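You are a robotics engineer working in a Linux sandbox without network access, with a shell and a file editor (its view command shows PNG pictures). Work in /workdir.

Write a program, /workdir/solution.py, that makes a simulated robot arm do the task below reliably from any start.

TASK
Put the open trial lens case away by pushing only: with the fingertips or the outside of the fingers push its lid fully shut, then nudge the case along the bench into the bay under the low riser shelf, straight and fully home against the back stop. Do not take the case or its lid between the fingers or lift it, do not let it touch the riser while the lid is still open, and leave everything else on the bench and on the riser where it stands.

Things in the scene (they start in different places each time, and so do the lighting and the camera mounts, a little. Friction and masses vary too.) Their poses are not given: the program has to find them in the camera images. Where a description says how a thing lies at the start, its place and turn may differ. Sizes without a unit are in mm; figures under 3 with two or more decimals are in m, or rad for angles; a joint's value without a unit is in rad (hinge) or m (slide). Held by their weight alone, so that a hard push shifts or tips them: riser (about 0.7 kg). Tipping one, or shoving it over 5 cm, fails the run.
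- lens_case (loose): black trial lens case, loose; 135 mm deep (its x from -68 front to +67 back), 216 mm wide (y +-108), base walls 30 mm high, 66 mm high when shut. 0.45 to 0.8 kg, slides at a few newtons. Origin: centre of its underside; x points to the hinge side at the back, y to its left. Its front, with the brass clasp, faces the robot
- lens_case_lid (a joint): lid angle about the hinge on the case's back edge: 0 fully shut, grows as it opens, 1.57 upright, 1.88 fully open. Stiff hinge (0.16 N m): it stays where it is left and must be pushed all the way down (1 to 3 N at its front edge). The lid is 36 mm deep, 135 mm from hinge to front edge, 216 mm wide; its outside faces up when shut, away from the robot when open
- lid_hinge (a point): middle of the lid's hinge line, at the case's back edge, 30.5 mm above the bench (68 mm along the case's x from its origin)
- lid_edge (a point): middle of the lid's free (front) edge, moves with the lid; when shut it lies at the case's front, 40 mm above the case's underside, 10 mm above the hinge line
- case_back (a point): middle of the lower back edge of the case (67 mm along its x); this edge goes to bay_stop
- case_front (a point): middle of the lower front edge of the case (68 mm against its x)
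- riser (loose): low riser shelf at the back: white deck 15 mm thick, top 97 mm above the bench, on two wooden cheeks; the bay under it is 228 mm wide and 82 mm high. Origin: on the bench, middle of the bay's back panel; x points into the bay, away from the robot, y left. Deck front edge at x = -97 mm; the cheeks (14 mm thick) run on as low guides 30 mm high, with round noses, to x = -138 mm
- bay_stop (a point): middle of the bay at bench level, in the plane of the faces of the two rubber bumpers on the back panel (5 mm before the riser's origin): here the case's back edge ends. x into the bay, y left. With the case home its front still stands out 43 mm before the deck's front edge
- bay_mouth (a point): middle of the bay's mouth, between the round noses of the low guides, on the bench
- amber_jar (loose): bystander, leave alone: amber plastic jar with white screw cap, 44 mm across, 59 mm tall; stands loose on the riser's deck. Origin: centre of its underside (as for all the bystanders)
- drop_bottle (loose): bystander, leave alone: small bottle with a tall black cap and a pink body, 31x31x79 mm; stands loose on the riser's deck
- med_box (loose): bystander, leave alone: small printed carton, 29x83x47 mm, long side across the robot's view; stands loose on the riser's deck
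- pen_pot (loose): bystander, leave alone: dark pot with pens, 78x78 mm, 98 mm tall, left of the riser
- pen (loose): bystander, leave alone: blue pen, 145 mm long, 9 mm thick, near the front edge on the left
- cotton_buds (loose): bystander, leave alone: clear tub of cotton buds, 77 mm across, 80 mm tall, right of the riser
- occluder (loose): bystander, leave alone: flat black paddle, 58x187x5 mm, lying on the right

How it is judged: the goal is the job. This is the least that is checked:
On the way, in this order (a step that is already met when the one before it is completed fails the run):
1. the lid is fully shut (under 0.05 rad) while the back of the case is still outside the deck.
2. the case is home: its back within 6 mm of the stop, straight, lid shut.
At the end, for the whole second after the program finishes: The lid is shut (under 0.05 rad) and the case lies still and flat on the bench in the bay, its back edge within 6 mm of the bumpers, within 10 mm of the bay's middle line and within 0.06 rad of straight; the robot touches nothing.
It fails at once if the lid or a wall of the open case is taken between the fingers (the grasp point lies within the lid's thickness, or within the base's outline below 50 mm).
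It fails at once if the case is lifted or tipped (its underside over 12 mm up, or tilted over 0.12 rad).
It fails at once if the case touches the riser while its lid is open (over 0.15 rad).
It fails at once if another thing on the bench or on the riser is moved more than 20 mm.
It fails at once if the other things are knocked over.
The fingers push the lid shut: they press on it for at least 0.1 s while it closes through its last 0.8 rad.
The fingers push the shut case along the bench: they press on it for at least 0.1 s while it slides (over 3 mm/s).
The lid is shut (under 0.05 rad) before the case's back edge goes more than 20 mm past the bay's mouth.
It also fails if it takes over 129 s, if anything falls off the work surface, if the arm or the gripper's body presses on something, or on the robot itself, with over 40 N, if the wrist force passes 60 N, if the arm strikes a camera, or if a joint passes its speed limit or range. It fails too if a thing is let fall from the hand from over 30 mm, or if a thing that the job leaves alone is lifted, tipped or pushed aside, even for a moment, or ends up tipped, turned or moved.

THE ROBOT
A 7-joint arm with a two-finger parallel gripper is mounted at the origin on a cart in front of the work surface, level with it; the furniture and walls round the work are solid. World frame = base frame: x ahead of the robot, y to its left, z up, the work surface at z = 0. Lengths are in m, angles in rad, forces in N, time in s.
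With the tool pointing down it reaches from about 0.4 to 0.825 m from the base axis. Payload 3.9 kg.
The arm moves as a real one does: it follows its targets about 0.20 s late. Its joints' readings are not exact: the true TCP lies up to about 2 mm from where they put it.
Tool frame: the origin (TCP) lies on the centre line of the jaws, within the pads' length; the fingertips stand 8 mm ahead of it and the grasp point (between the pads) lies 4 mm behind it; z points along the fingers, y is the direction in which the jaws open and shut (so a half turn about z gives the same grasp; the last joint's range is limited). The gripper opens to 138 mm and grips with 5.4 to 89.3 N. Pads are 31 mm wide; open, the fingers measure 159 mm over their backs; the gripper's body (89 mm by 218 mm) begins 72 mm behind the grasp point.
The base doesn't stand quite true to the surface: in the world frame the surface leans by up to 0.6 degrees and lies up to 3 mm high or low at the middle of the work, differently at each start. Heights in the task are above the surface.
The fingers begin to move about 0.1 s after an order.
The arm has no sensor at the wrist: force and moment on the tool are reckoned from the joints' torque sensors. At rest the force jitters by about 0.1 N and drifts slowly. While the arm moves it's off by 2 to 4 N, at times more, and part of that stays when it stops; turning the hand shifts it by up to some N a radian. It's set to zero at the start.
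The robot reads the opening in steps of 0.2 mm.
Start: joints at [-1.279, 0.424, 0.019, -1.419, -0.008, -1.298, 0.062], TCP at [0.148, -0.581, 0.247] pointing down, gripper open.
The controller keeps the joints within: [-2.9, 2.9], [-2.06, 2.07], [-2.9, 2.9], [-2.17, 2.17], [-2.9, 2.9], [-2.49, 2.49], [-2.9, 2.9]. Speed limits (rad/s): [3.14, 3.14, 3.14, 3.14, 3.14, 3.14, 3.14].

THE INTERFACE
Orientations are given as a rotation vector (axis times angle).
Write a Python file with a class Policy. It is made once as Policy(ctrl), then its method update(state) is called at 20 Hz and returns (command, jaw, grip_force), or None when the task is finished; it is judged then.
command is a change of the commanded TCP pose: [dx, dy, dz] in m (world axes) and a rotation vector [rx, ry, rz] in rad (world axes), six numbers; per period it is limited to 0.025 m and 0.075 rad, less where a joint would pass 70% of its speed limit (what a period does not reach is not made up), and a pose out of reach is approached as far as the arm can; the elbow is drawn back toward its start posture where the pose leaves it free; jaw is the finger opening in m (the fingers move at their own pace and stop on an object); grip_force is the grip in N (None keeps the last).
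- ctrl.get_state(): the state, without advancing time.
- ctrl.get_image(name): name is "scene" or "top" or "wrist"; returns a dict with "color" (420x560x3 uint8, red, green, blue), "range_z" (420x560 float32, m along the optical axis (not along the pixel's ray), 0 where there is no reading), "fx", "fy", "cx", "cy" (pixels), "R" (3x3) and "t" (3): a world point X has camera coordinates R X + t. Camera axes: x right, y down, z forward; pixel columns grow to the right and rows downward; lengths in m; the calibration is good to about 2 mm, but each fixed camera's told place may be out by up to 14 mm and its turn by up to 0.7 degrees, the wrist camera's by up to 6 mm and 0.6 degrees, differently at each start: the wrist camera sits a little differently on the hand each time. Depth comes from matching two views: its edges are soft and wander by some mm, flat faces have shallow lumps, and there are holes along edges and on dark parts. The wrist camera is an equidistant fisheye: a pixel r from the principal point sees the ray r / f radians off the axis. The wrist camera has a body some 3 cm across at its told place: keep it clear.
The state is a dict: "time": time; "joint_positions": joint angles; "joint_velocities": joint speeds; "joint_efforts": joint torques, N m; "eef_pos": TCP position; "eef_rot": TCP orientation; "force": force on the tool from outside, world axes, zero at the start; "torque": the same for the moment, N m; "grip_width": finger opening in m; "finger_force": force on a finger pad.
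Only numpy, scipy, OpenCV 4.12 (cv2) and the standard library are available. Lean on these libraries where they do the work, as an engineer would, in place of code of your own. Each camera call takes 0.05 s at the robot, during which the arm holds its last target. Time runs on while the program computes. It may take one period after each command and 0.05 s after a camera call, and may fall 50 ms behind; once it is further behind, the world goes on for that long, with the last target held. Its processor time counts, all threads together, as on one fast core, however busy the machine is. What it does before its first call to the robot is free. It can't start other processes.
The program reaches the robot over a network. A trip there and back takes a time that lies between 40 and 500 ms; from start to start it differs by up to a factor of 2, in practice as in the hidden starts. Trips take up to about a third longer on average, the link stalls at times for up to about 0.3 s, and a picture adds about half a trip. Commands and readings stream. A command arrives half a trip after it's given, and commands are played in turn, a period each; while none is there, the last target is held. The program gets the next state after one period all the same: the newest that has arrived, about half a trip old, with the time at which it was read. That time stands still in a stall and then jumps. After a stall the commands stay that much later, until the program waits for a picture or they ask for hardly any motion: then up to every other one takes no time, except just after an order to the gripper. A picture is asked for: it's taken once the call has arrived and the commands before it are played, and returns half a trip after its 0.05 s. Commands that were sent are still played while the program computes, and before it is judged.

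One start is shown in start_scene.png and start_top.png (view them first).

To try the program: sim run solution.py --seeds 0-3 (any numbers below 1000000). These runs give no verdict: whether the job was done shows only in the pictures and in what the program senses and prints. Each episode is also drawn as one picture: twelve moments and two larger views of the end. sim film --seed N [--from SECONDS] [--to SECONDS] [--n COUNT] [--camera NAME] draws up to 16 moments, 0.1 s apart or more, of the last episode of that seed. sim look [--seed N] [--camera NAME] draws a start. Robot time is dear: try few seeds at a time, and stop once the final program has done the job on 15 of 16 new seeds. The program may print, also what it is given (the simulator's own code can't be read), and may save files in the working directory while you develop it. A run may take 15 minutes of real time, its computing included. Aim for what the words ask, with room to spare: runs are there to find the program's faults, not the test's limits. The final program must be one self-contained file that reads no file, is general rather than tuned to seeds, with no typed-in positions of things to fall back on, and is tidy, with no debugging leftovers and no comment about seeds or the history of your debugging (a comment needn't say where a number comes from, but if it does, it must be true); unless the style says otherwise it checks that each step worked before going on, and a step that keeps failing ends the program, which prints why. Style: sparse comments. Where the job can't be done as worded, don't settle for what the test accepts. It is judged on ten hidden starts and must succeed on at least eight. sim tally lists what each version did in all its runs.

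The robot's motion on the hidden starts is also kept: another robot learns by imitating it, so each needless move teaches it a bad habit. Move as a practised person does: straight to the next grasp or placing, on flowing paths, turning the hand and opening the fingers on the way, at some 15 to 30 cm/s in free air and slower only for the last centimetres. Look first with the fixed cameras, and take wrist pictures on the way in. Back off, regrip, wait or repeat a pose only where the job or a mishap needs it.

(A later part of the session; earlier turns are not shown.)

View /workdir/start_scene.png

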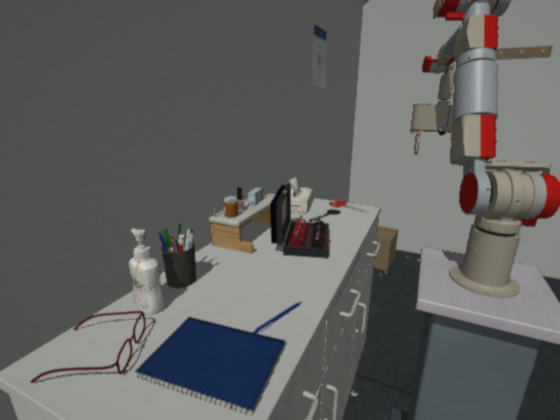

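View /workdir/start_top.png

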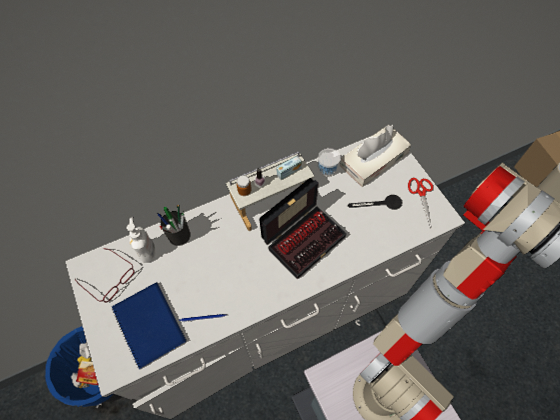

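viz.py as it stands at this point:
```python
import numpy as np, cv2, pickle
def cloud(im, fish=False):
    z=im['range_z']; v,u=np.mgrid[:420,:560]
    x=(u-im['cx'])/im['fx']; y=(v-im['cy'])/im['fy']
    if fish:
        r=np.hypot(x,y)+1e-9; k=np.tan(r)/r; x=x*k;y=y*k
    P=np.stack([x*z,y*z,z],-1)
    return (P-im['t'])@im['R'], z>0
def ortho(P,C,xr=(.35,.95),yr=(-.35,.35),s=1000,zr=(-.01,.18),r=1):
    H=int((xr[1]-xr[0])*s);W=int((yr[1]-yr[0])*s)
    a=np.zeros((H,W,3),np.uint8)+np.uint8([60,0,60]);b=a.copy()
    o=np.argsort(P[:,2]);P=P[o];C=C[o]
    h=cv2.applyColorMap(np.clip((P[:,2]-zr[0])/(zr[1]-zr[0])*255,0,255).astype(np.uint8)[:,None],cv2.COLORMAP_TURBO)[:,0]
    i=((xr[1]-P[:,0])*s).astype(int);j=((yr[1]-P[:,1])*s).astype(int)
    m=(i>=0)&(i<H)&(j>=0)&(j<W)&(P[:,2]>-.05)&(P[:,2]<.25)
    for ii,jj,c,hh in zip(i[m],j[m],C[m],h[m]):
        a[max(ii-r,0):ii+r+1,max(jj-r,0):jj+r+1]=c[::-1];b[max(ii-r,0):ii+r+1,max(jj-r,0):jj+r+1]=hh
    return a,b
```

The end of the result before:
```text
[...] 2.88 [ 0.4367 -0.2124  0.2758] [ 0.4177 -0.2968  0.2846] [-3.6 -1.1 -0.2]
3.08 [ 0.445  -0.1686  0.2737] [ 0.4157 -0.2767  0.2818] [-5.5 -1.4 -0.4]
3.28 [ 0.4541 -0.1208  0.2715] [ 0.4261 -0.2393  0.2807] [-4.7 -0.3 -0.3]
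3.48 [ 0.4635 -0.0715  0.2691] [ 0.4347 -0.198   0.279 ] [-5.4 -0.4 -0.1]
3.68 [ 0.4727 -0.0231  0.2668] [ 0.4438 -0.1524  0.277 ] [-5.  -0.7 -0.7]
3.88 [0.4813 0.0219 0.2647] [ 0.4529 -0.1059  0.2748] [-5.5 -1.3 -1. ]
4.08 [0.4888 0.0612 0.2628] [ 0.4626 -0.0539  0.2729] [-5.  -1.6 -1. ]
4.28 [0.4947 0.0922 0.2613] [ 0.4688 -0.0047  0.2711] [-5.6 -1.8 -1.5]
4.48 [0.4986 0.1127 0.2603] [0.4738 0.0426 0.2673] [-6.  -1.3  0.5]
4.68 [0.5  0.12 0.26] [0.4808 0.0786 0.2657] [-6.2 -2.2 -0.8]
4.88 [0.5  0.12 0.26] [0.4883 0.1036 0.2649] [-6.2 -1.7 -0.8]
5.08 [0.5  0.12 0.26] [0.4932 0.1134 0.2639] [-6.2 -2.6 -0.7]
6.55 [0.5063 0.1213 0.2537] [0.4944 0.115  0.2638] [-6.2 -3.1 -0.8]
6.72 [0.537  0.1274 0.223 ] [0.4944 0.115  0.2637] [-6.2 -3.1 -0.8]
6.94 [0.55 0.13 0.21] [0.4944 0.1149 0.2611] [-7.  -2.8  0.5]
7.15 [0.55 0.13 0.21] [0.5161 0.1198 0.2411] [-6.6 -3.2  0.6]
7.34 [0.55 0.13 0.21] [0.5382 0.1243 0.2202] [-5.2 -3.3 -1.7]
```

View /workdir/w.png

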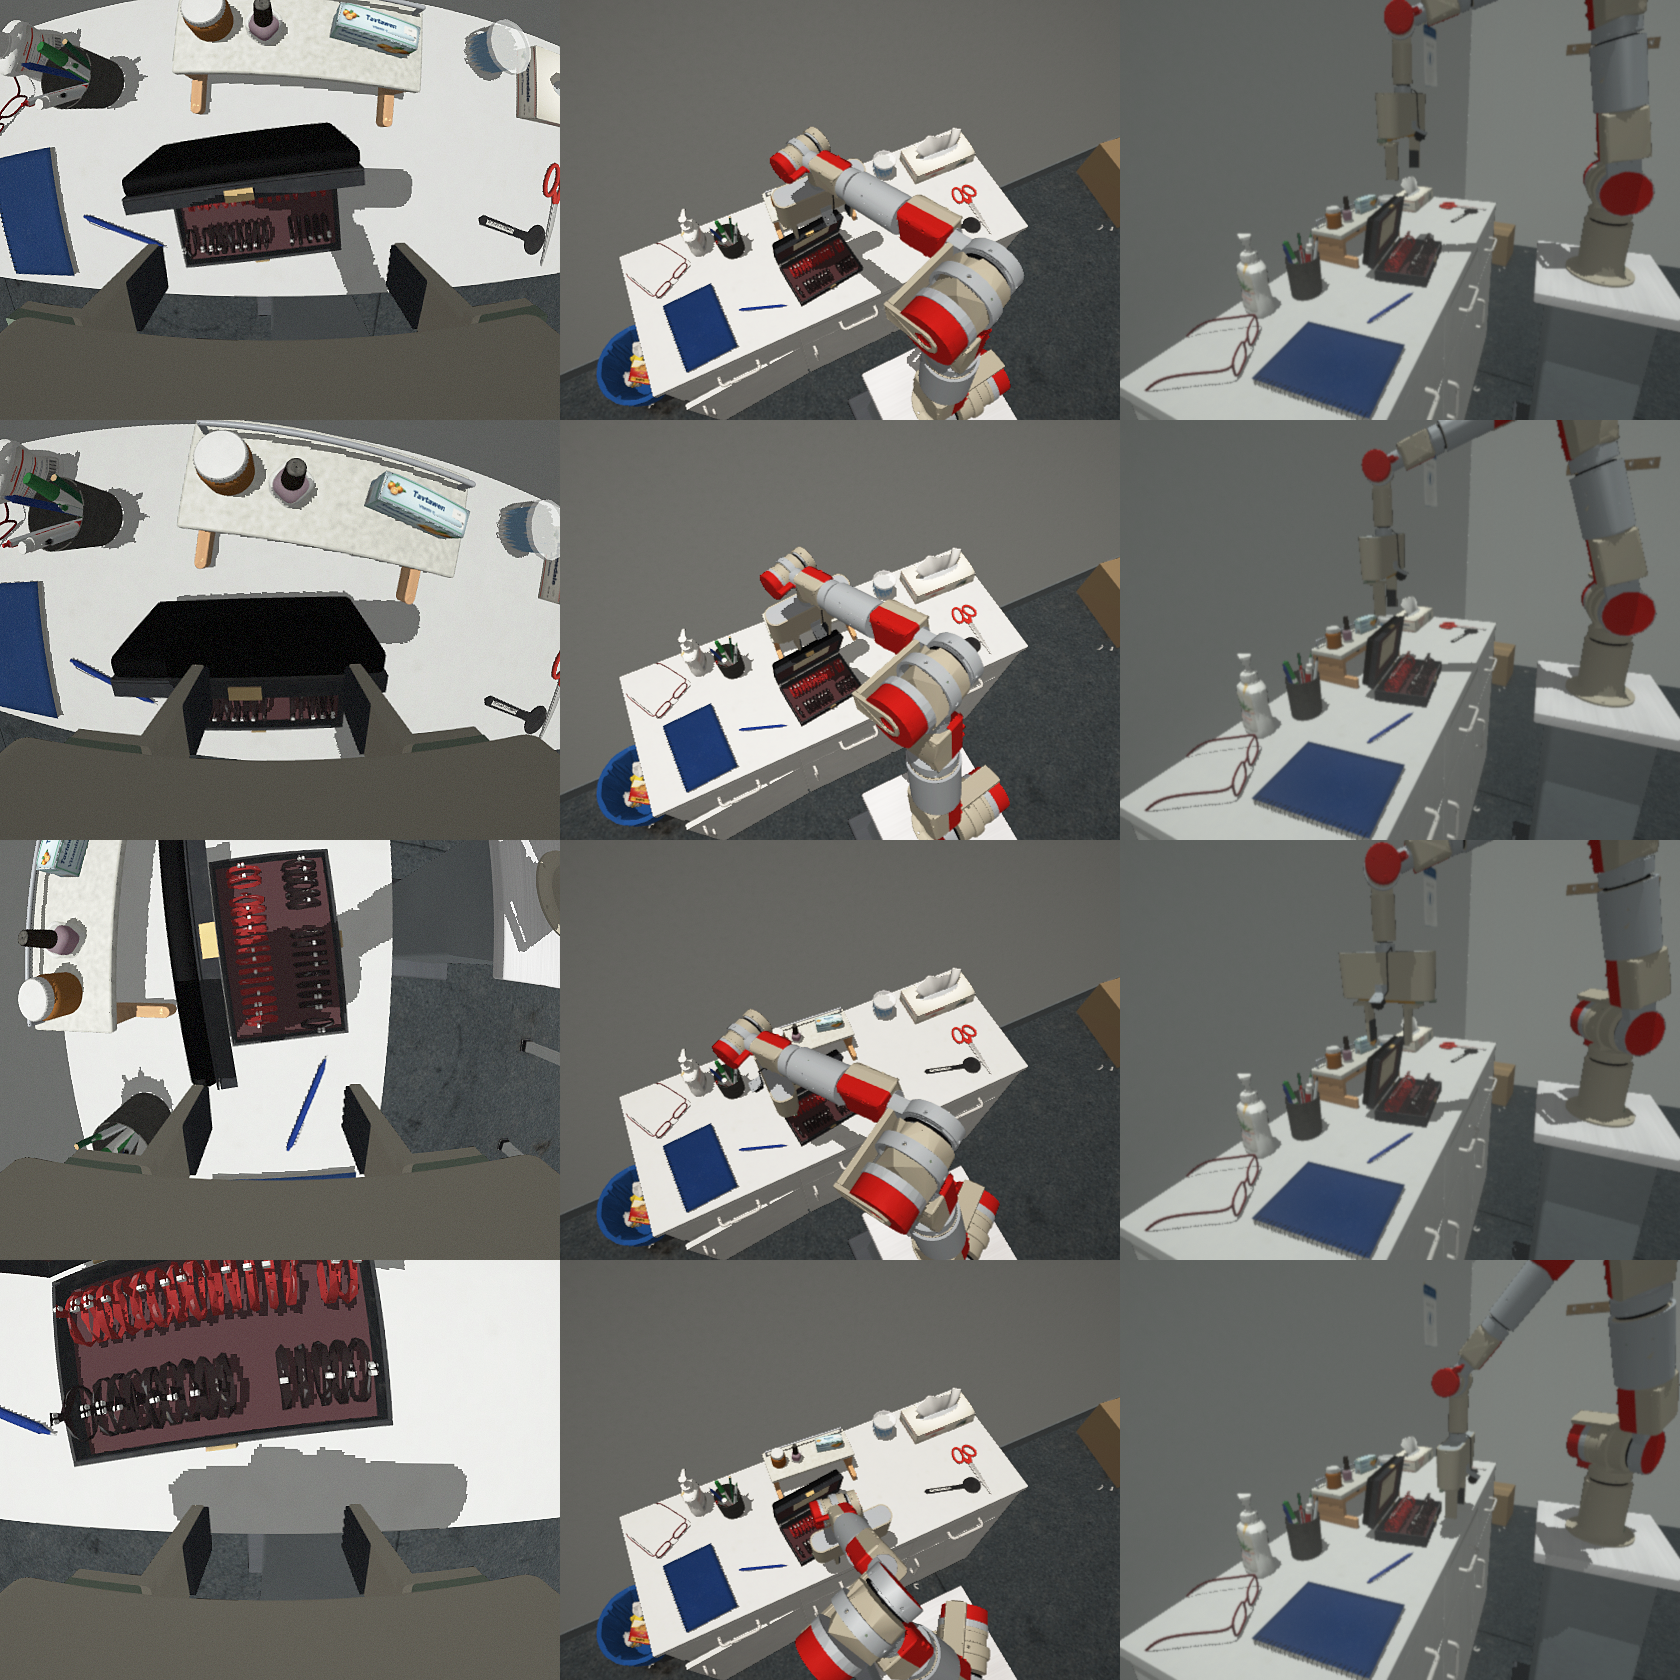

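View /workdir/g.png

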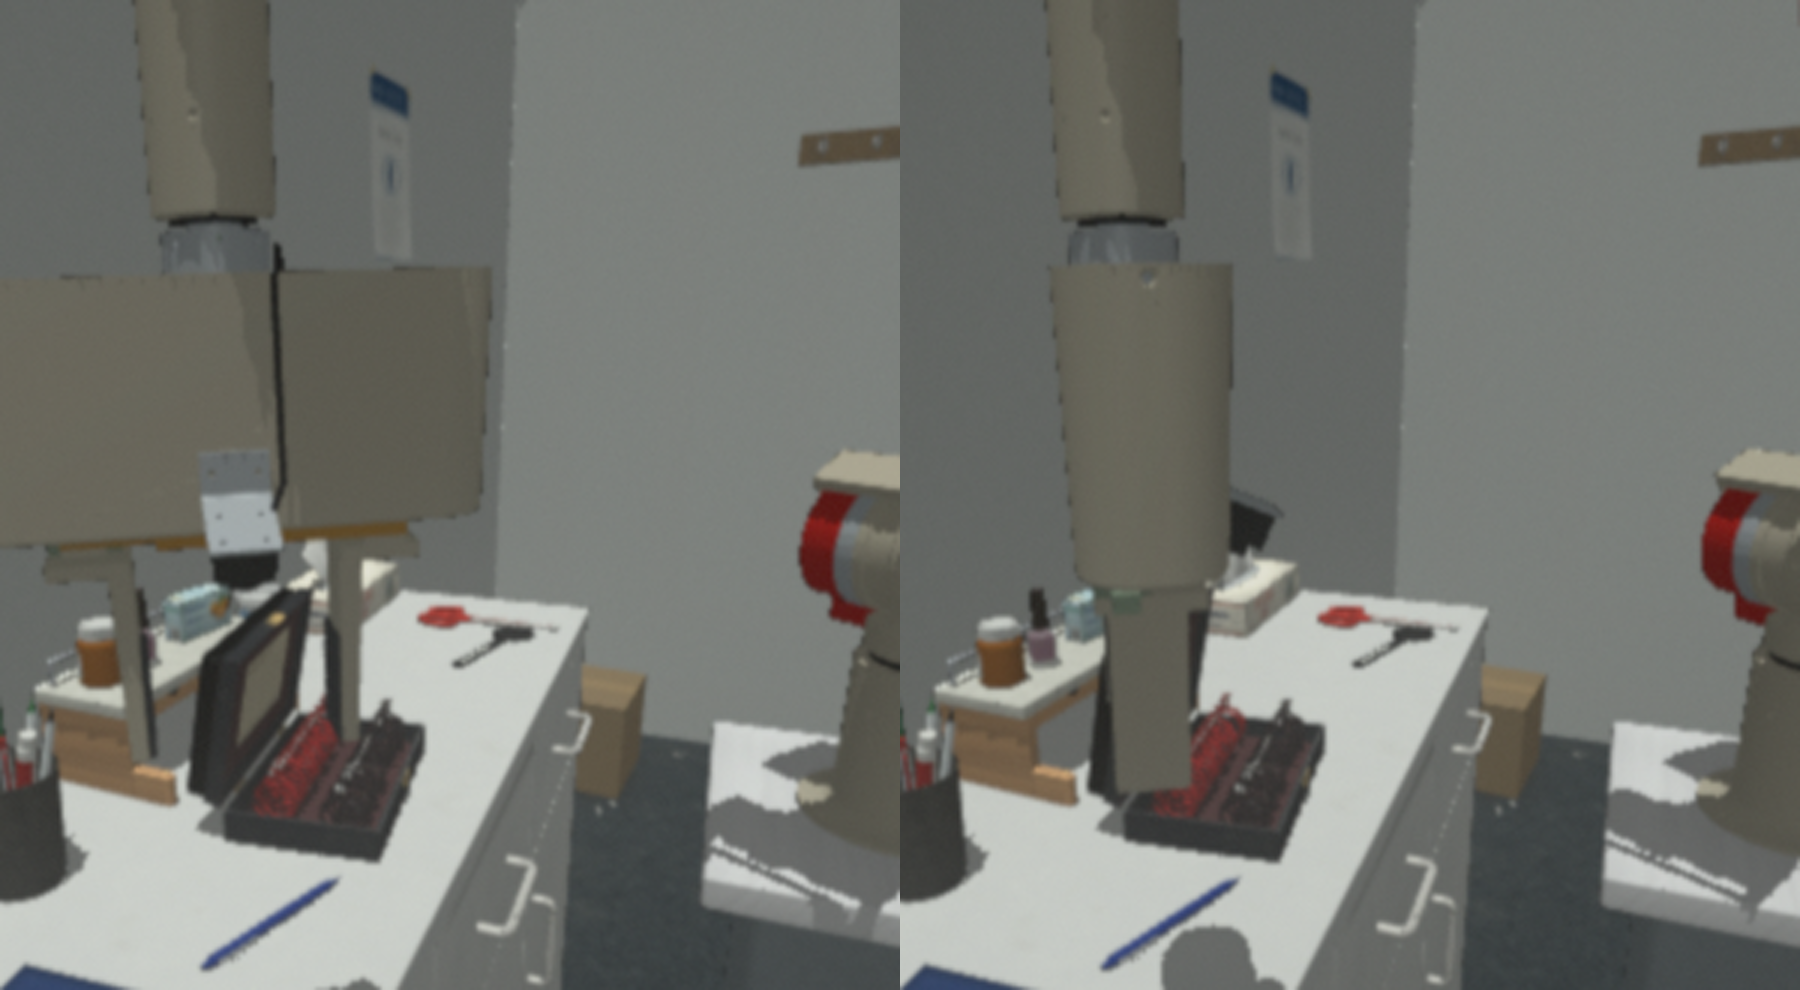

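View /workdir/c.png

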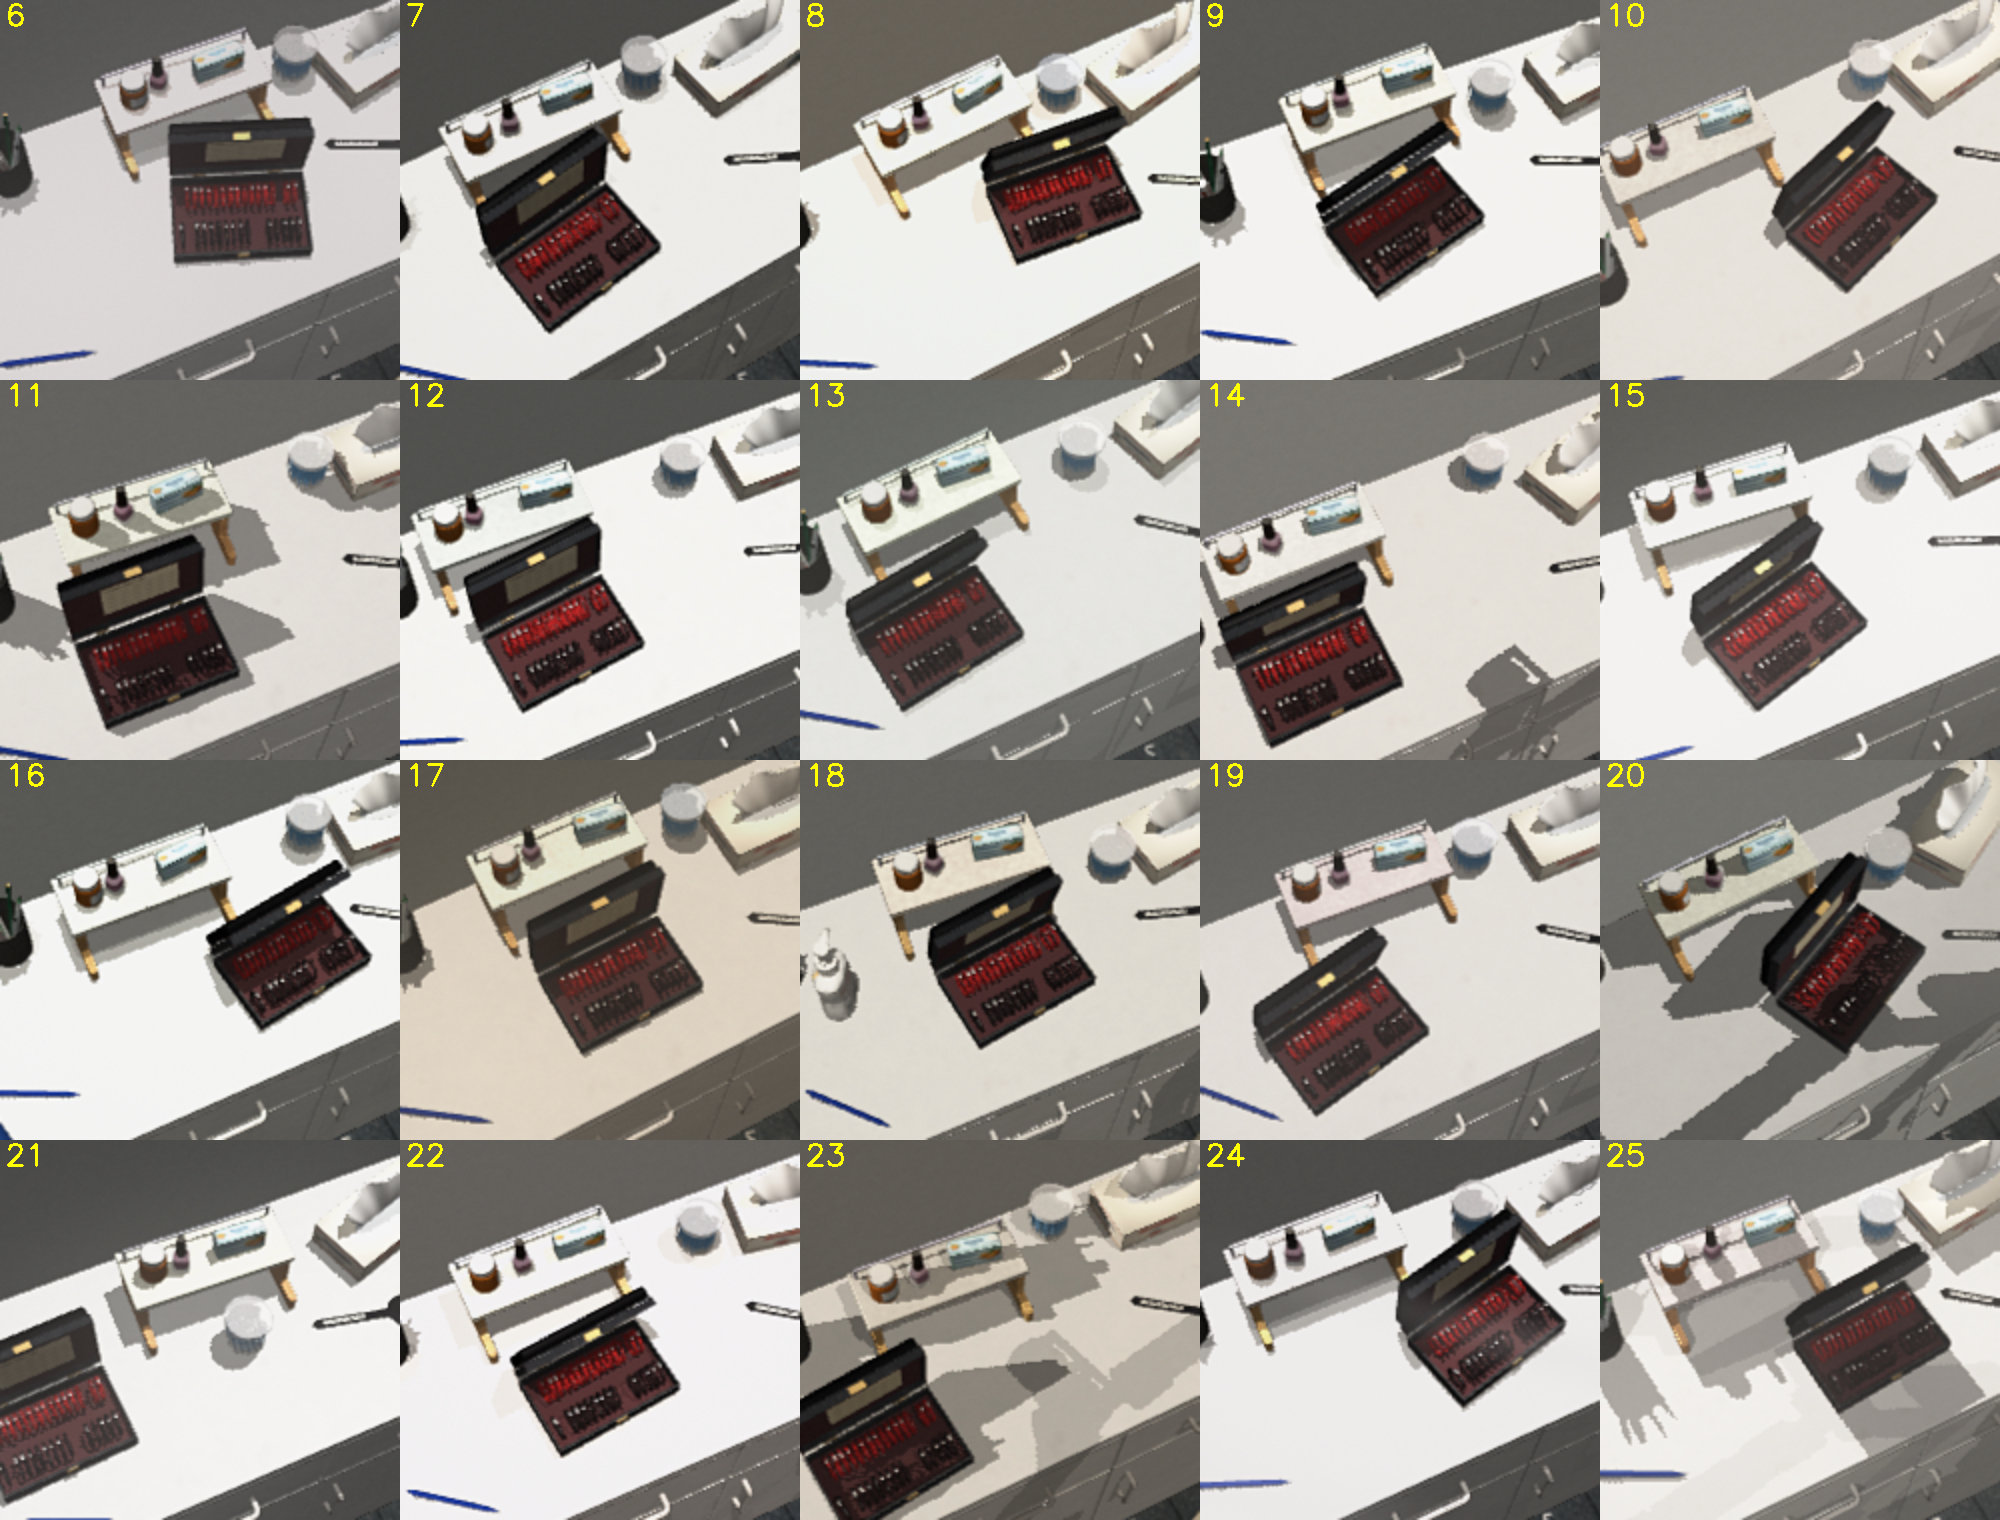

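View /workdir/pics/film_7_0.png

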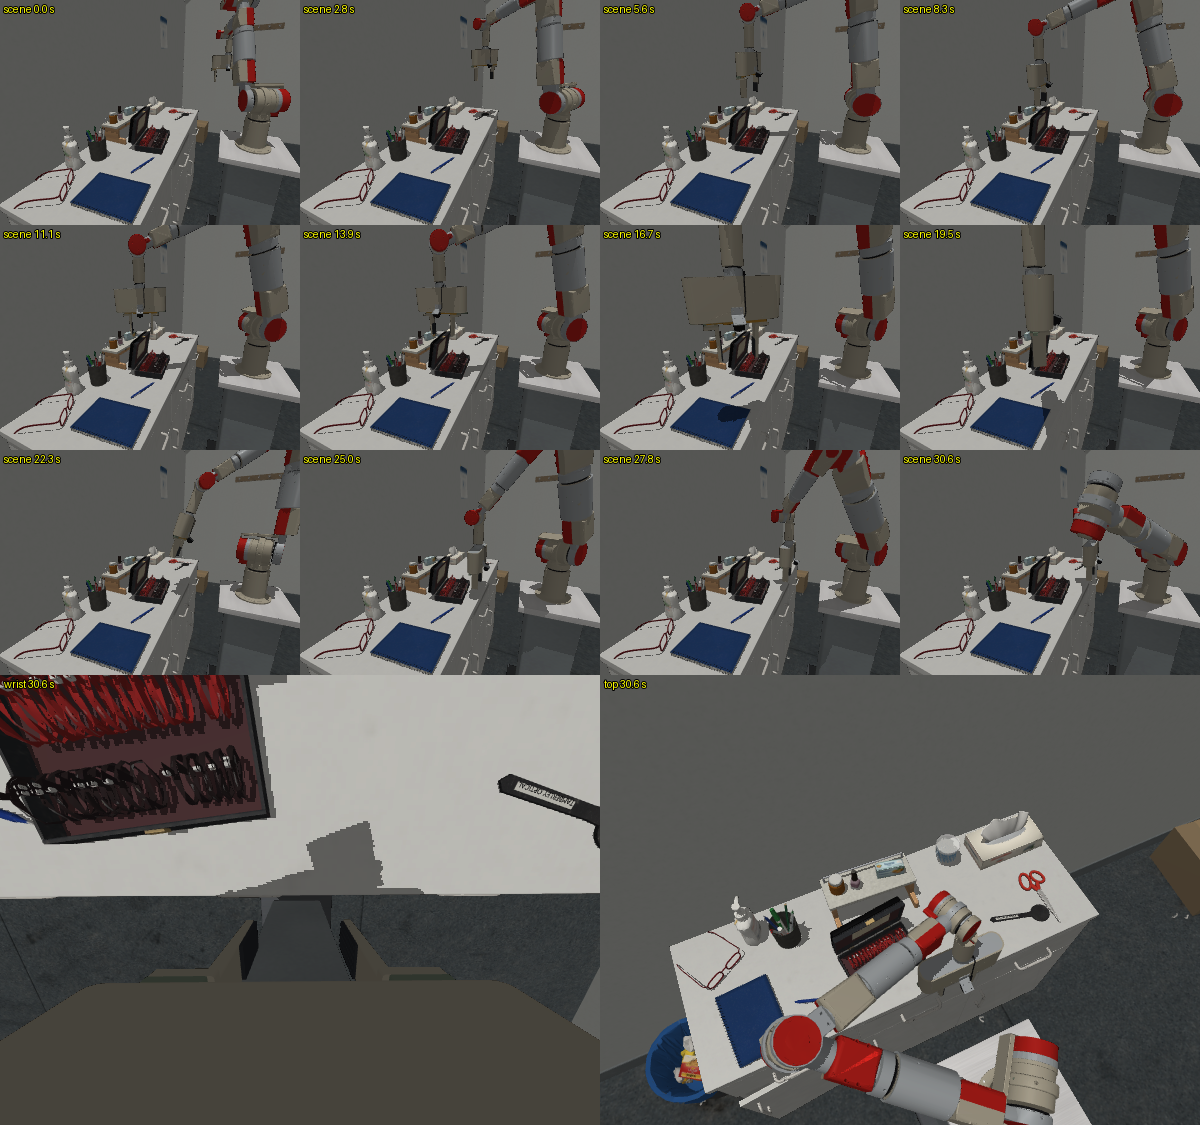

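```bash
cd /workdir; cat > kin.py <<'E'
from viz import *
from scipy.spatial.transform import Rotation as Ro
from scipy.optimize import least_squares
np.set_printoptions(precision=4,suppress=True,linewidth=200)
log,ims=pickle.load(open('data/explore.pkl','rb'))
Q=np.array([l[0]['joint_positions'] for l in log]);P=np.array([l[0]['eef_pos'] for l in log]);R=Ro.from_rotvec([l[0]['eef_rot'] for l in log])
import itertools
best=[]
for sg in itertools.product((1,-1),repeat=6):
    ax=np.array([[0,0,1],[0,1,0]]*4)[:7]*np.r_[1,sg][:,None]
    Rs=[Ro.identity(len(Q))]
    for i in range(7): Rs.append(Rs[-1]*Ro.from_rotvec(Q[:,i:i+1]*ax[i]))
    E=Rs[-1].inv()*R; best.append(((E*E.mean().inv()).magnitude().max(),sg,E.mean().as_rotvec(),Rs))
e,sg,E,Rs=min(best,key=lambda b:b[0]);print(e,sg,E)
cols=[(0,2),(1,0),(2,0),(2,1),(2,2),(3,0),(4,0),(4,1),(4,2),(5,0),(6,0),(6,1),(6,2),(7,0),(7,1)]
A=np.stack([Rs[i].as_matrix()[:,:,j].ravel() for i,j in cols],1);x=np.linalg.lstsq(A,P.ravel(),rcond=None)[0]
print(dict(zip(cols,x.round(4))),abs(A@x-P.ravel()).max())
C=np.array([l[1] for l in log])+[-.0055,-.005,.0038]
D=np.concatenate([np.linspace(a,b,20) for a,b in zip(C,C[1:])])
from scipy.spatial import cKDTree
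print((cKDTree(D).query(P)[0]*1000).round(0).astype(int))
out=[]
for i in (3,4):
    d=ims[i];X,m=cloud(d['scene']);st=d['state'];T=Ro.from_rotvec(st['eef_rot']).inv().apply(X[m]-st['eef_pos']);c=d['scene']['color'][m]
    k=(abs(T[:,0])<.1)&(abs(T[:,1])<.13)&(T[:,2]<.03)&(T[:,2]>-.25)
    for a in (0,1):
        im=np.full((900,840,3),255,np.uint8)
        for g in range(0,900,30): cv2.line(im,(0,g),(840,g),(255,200,200) if g!=780 else (0,0,255));cv2.line(im,(g,0),(g,900),(255,200,200) if g!=420 else (0,0,255))
        for t,cc in zip(T[k],c[k]): cv2.circle(im,(int(420+t[a]*3000),int(780+t[2]*3000)),2,[int(v) for v in cc[::-1]],-1)
        out.append(im)
cv2.imwrite('g.png',np.vstack([np.hstack(out[:2]),np.hstack(out[2:])]))
o=[]
for i in (0,1,2):
    P,m=cloud(ims[i]['wrist'],True); o.append(np.vstack(ortho(P[m],ims[i]['wrist']['color'][m],xr=(.35,.8),yr=(-.1,.3),s=1600)))
cv2.imwrite('w.png',np.hstack(o))
E
python3 kin.py; sim look --seed 21 --camera scene
```

View /workdir/g.png

View /workdir/w.png

View /workdir/pics/look_16.png

```text
1.5970544803375685e-15 (1, 1, -1, 1, -1, 1) [ 0.     -0.      3.1416]
{(0, 2): np.float64(0.2339), (1, 0): np.float64(0.0), (2, 0): np.float64(0.0), (2, 1): np.float64(0.0656), (2, 2): np.float64(0.5019), (3, 0): np.float64(0.0), (4, 0): np.float64(-0.0), (4, 1): np.float64(-0.057), (4, 2): np.float64(0.4061), (5, 0): np.float64(-0.0), (6, 0): np.float64(-0.0), (6, 1): np.float64(-0.0414), (6, 2): np.float64(0.3348), (7, 0): np.float64(0.0), (7, 1): np.float64(-0.0)} 1.2212453270876722e-15
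[5 5 5 5 5 5 4 4 4 4 3 1 1 1 2 3 2 2 1 0 0 0 1 1 1 1 1 1 1 1 1 1 1 1 2 2 2 2 2 2 2 2 1 1 0 1 2 3 4 4 4 3 2 2 2 2 2 2 2 2 2 3 1 2 4 4 2 2 1 1 0 0 0 0 0 0 0 1 1 1 1 1 1 1 1 2 2 3 3 5 6 7 7 7 7 7 7 7 6
 5 4 3 2 1 1 1 0 0 0 0 0 0 0 0 0 1 2 2 1 1 1 1 1 1 1 0 0 0 0 0 0 0 0 0 0 0 1 1 0 0 0 0 0 0 0 1 1 1 1 1 1 2 2 2 2 2 2 3 3 3 3 3 3 3 3 3 3 3 3 3 3 3 2 2 2 2 2 2 2 2 2 2 2 2 2 2 2 2 1 1 1 1 0 0 0 0 0 0
 0 0 0 0 0 0 1 2 2 4 5 4 3 2 2 2 3 2 2 1 1 1 1 1 1 1 1 1 1 1 0 0 0 0 0 0 0 0 0 0 0 0 0 0 0 0 0 0 0 0 0 0 0 0 0 0 0 1 1 1 2 2 2 3 3 3 3 4 4 4 4 4 4 4 4 4 4 4 4 4 4 4 4 4 4 4 4 4 4 4 4 4 4 4 4 4 4 3 3
 2 1 1 1 1 1 1 1 1 1 0 1 1 1 1 0 0 1 1 1 1 2 2 2 2 2 3 3 3 3 3 3 3 3 3 3 3 3 3 3 3 3 3 3 3 3 3 3 3 3 3 3 3 3 3 3 3 3 4 5 4 4 4 3 3 3 2 2 2 2 2 5 5 4 3 4 9 7 7 6 6 6 6 6 5 5 4 4 3 2 2 2 2 2 2 2 2 2 2
 2 2 2 2 3 3 3 3 3 4 4 4 4 4 4 4 3 3 3 3 3 3 3 3 3 3 3 3 3 3 3 3 3 3 3 2 2 2 2 2 2 1 2 2 2 1 1 1 1 1 2 3 4 4 4 4 4 8 8 9 9 9 9 9 9]
picture: /workdir/pics/look_21.png
```

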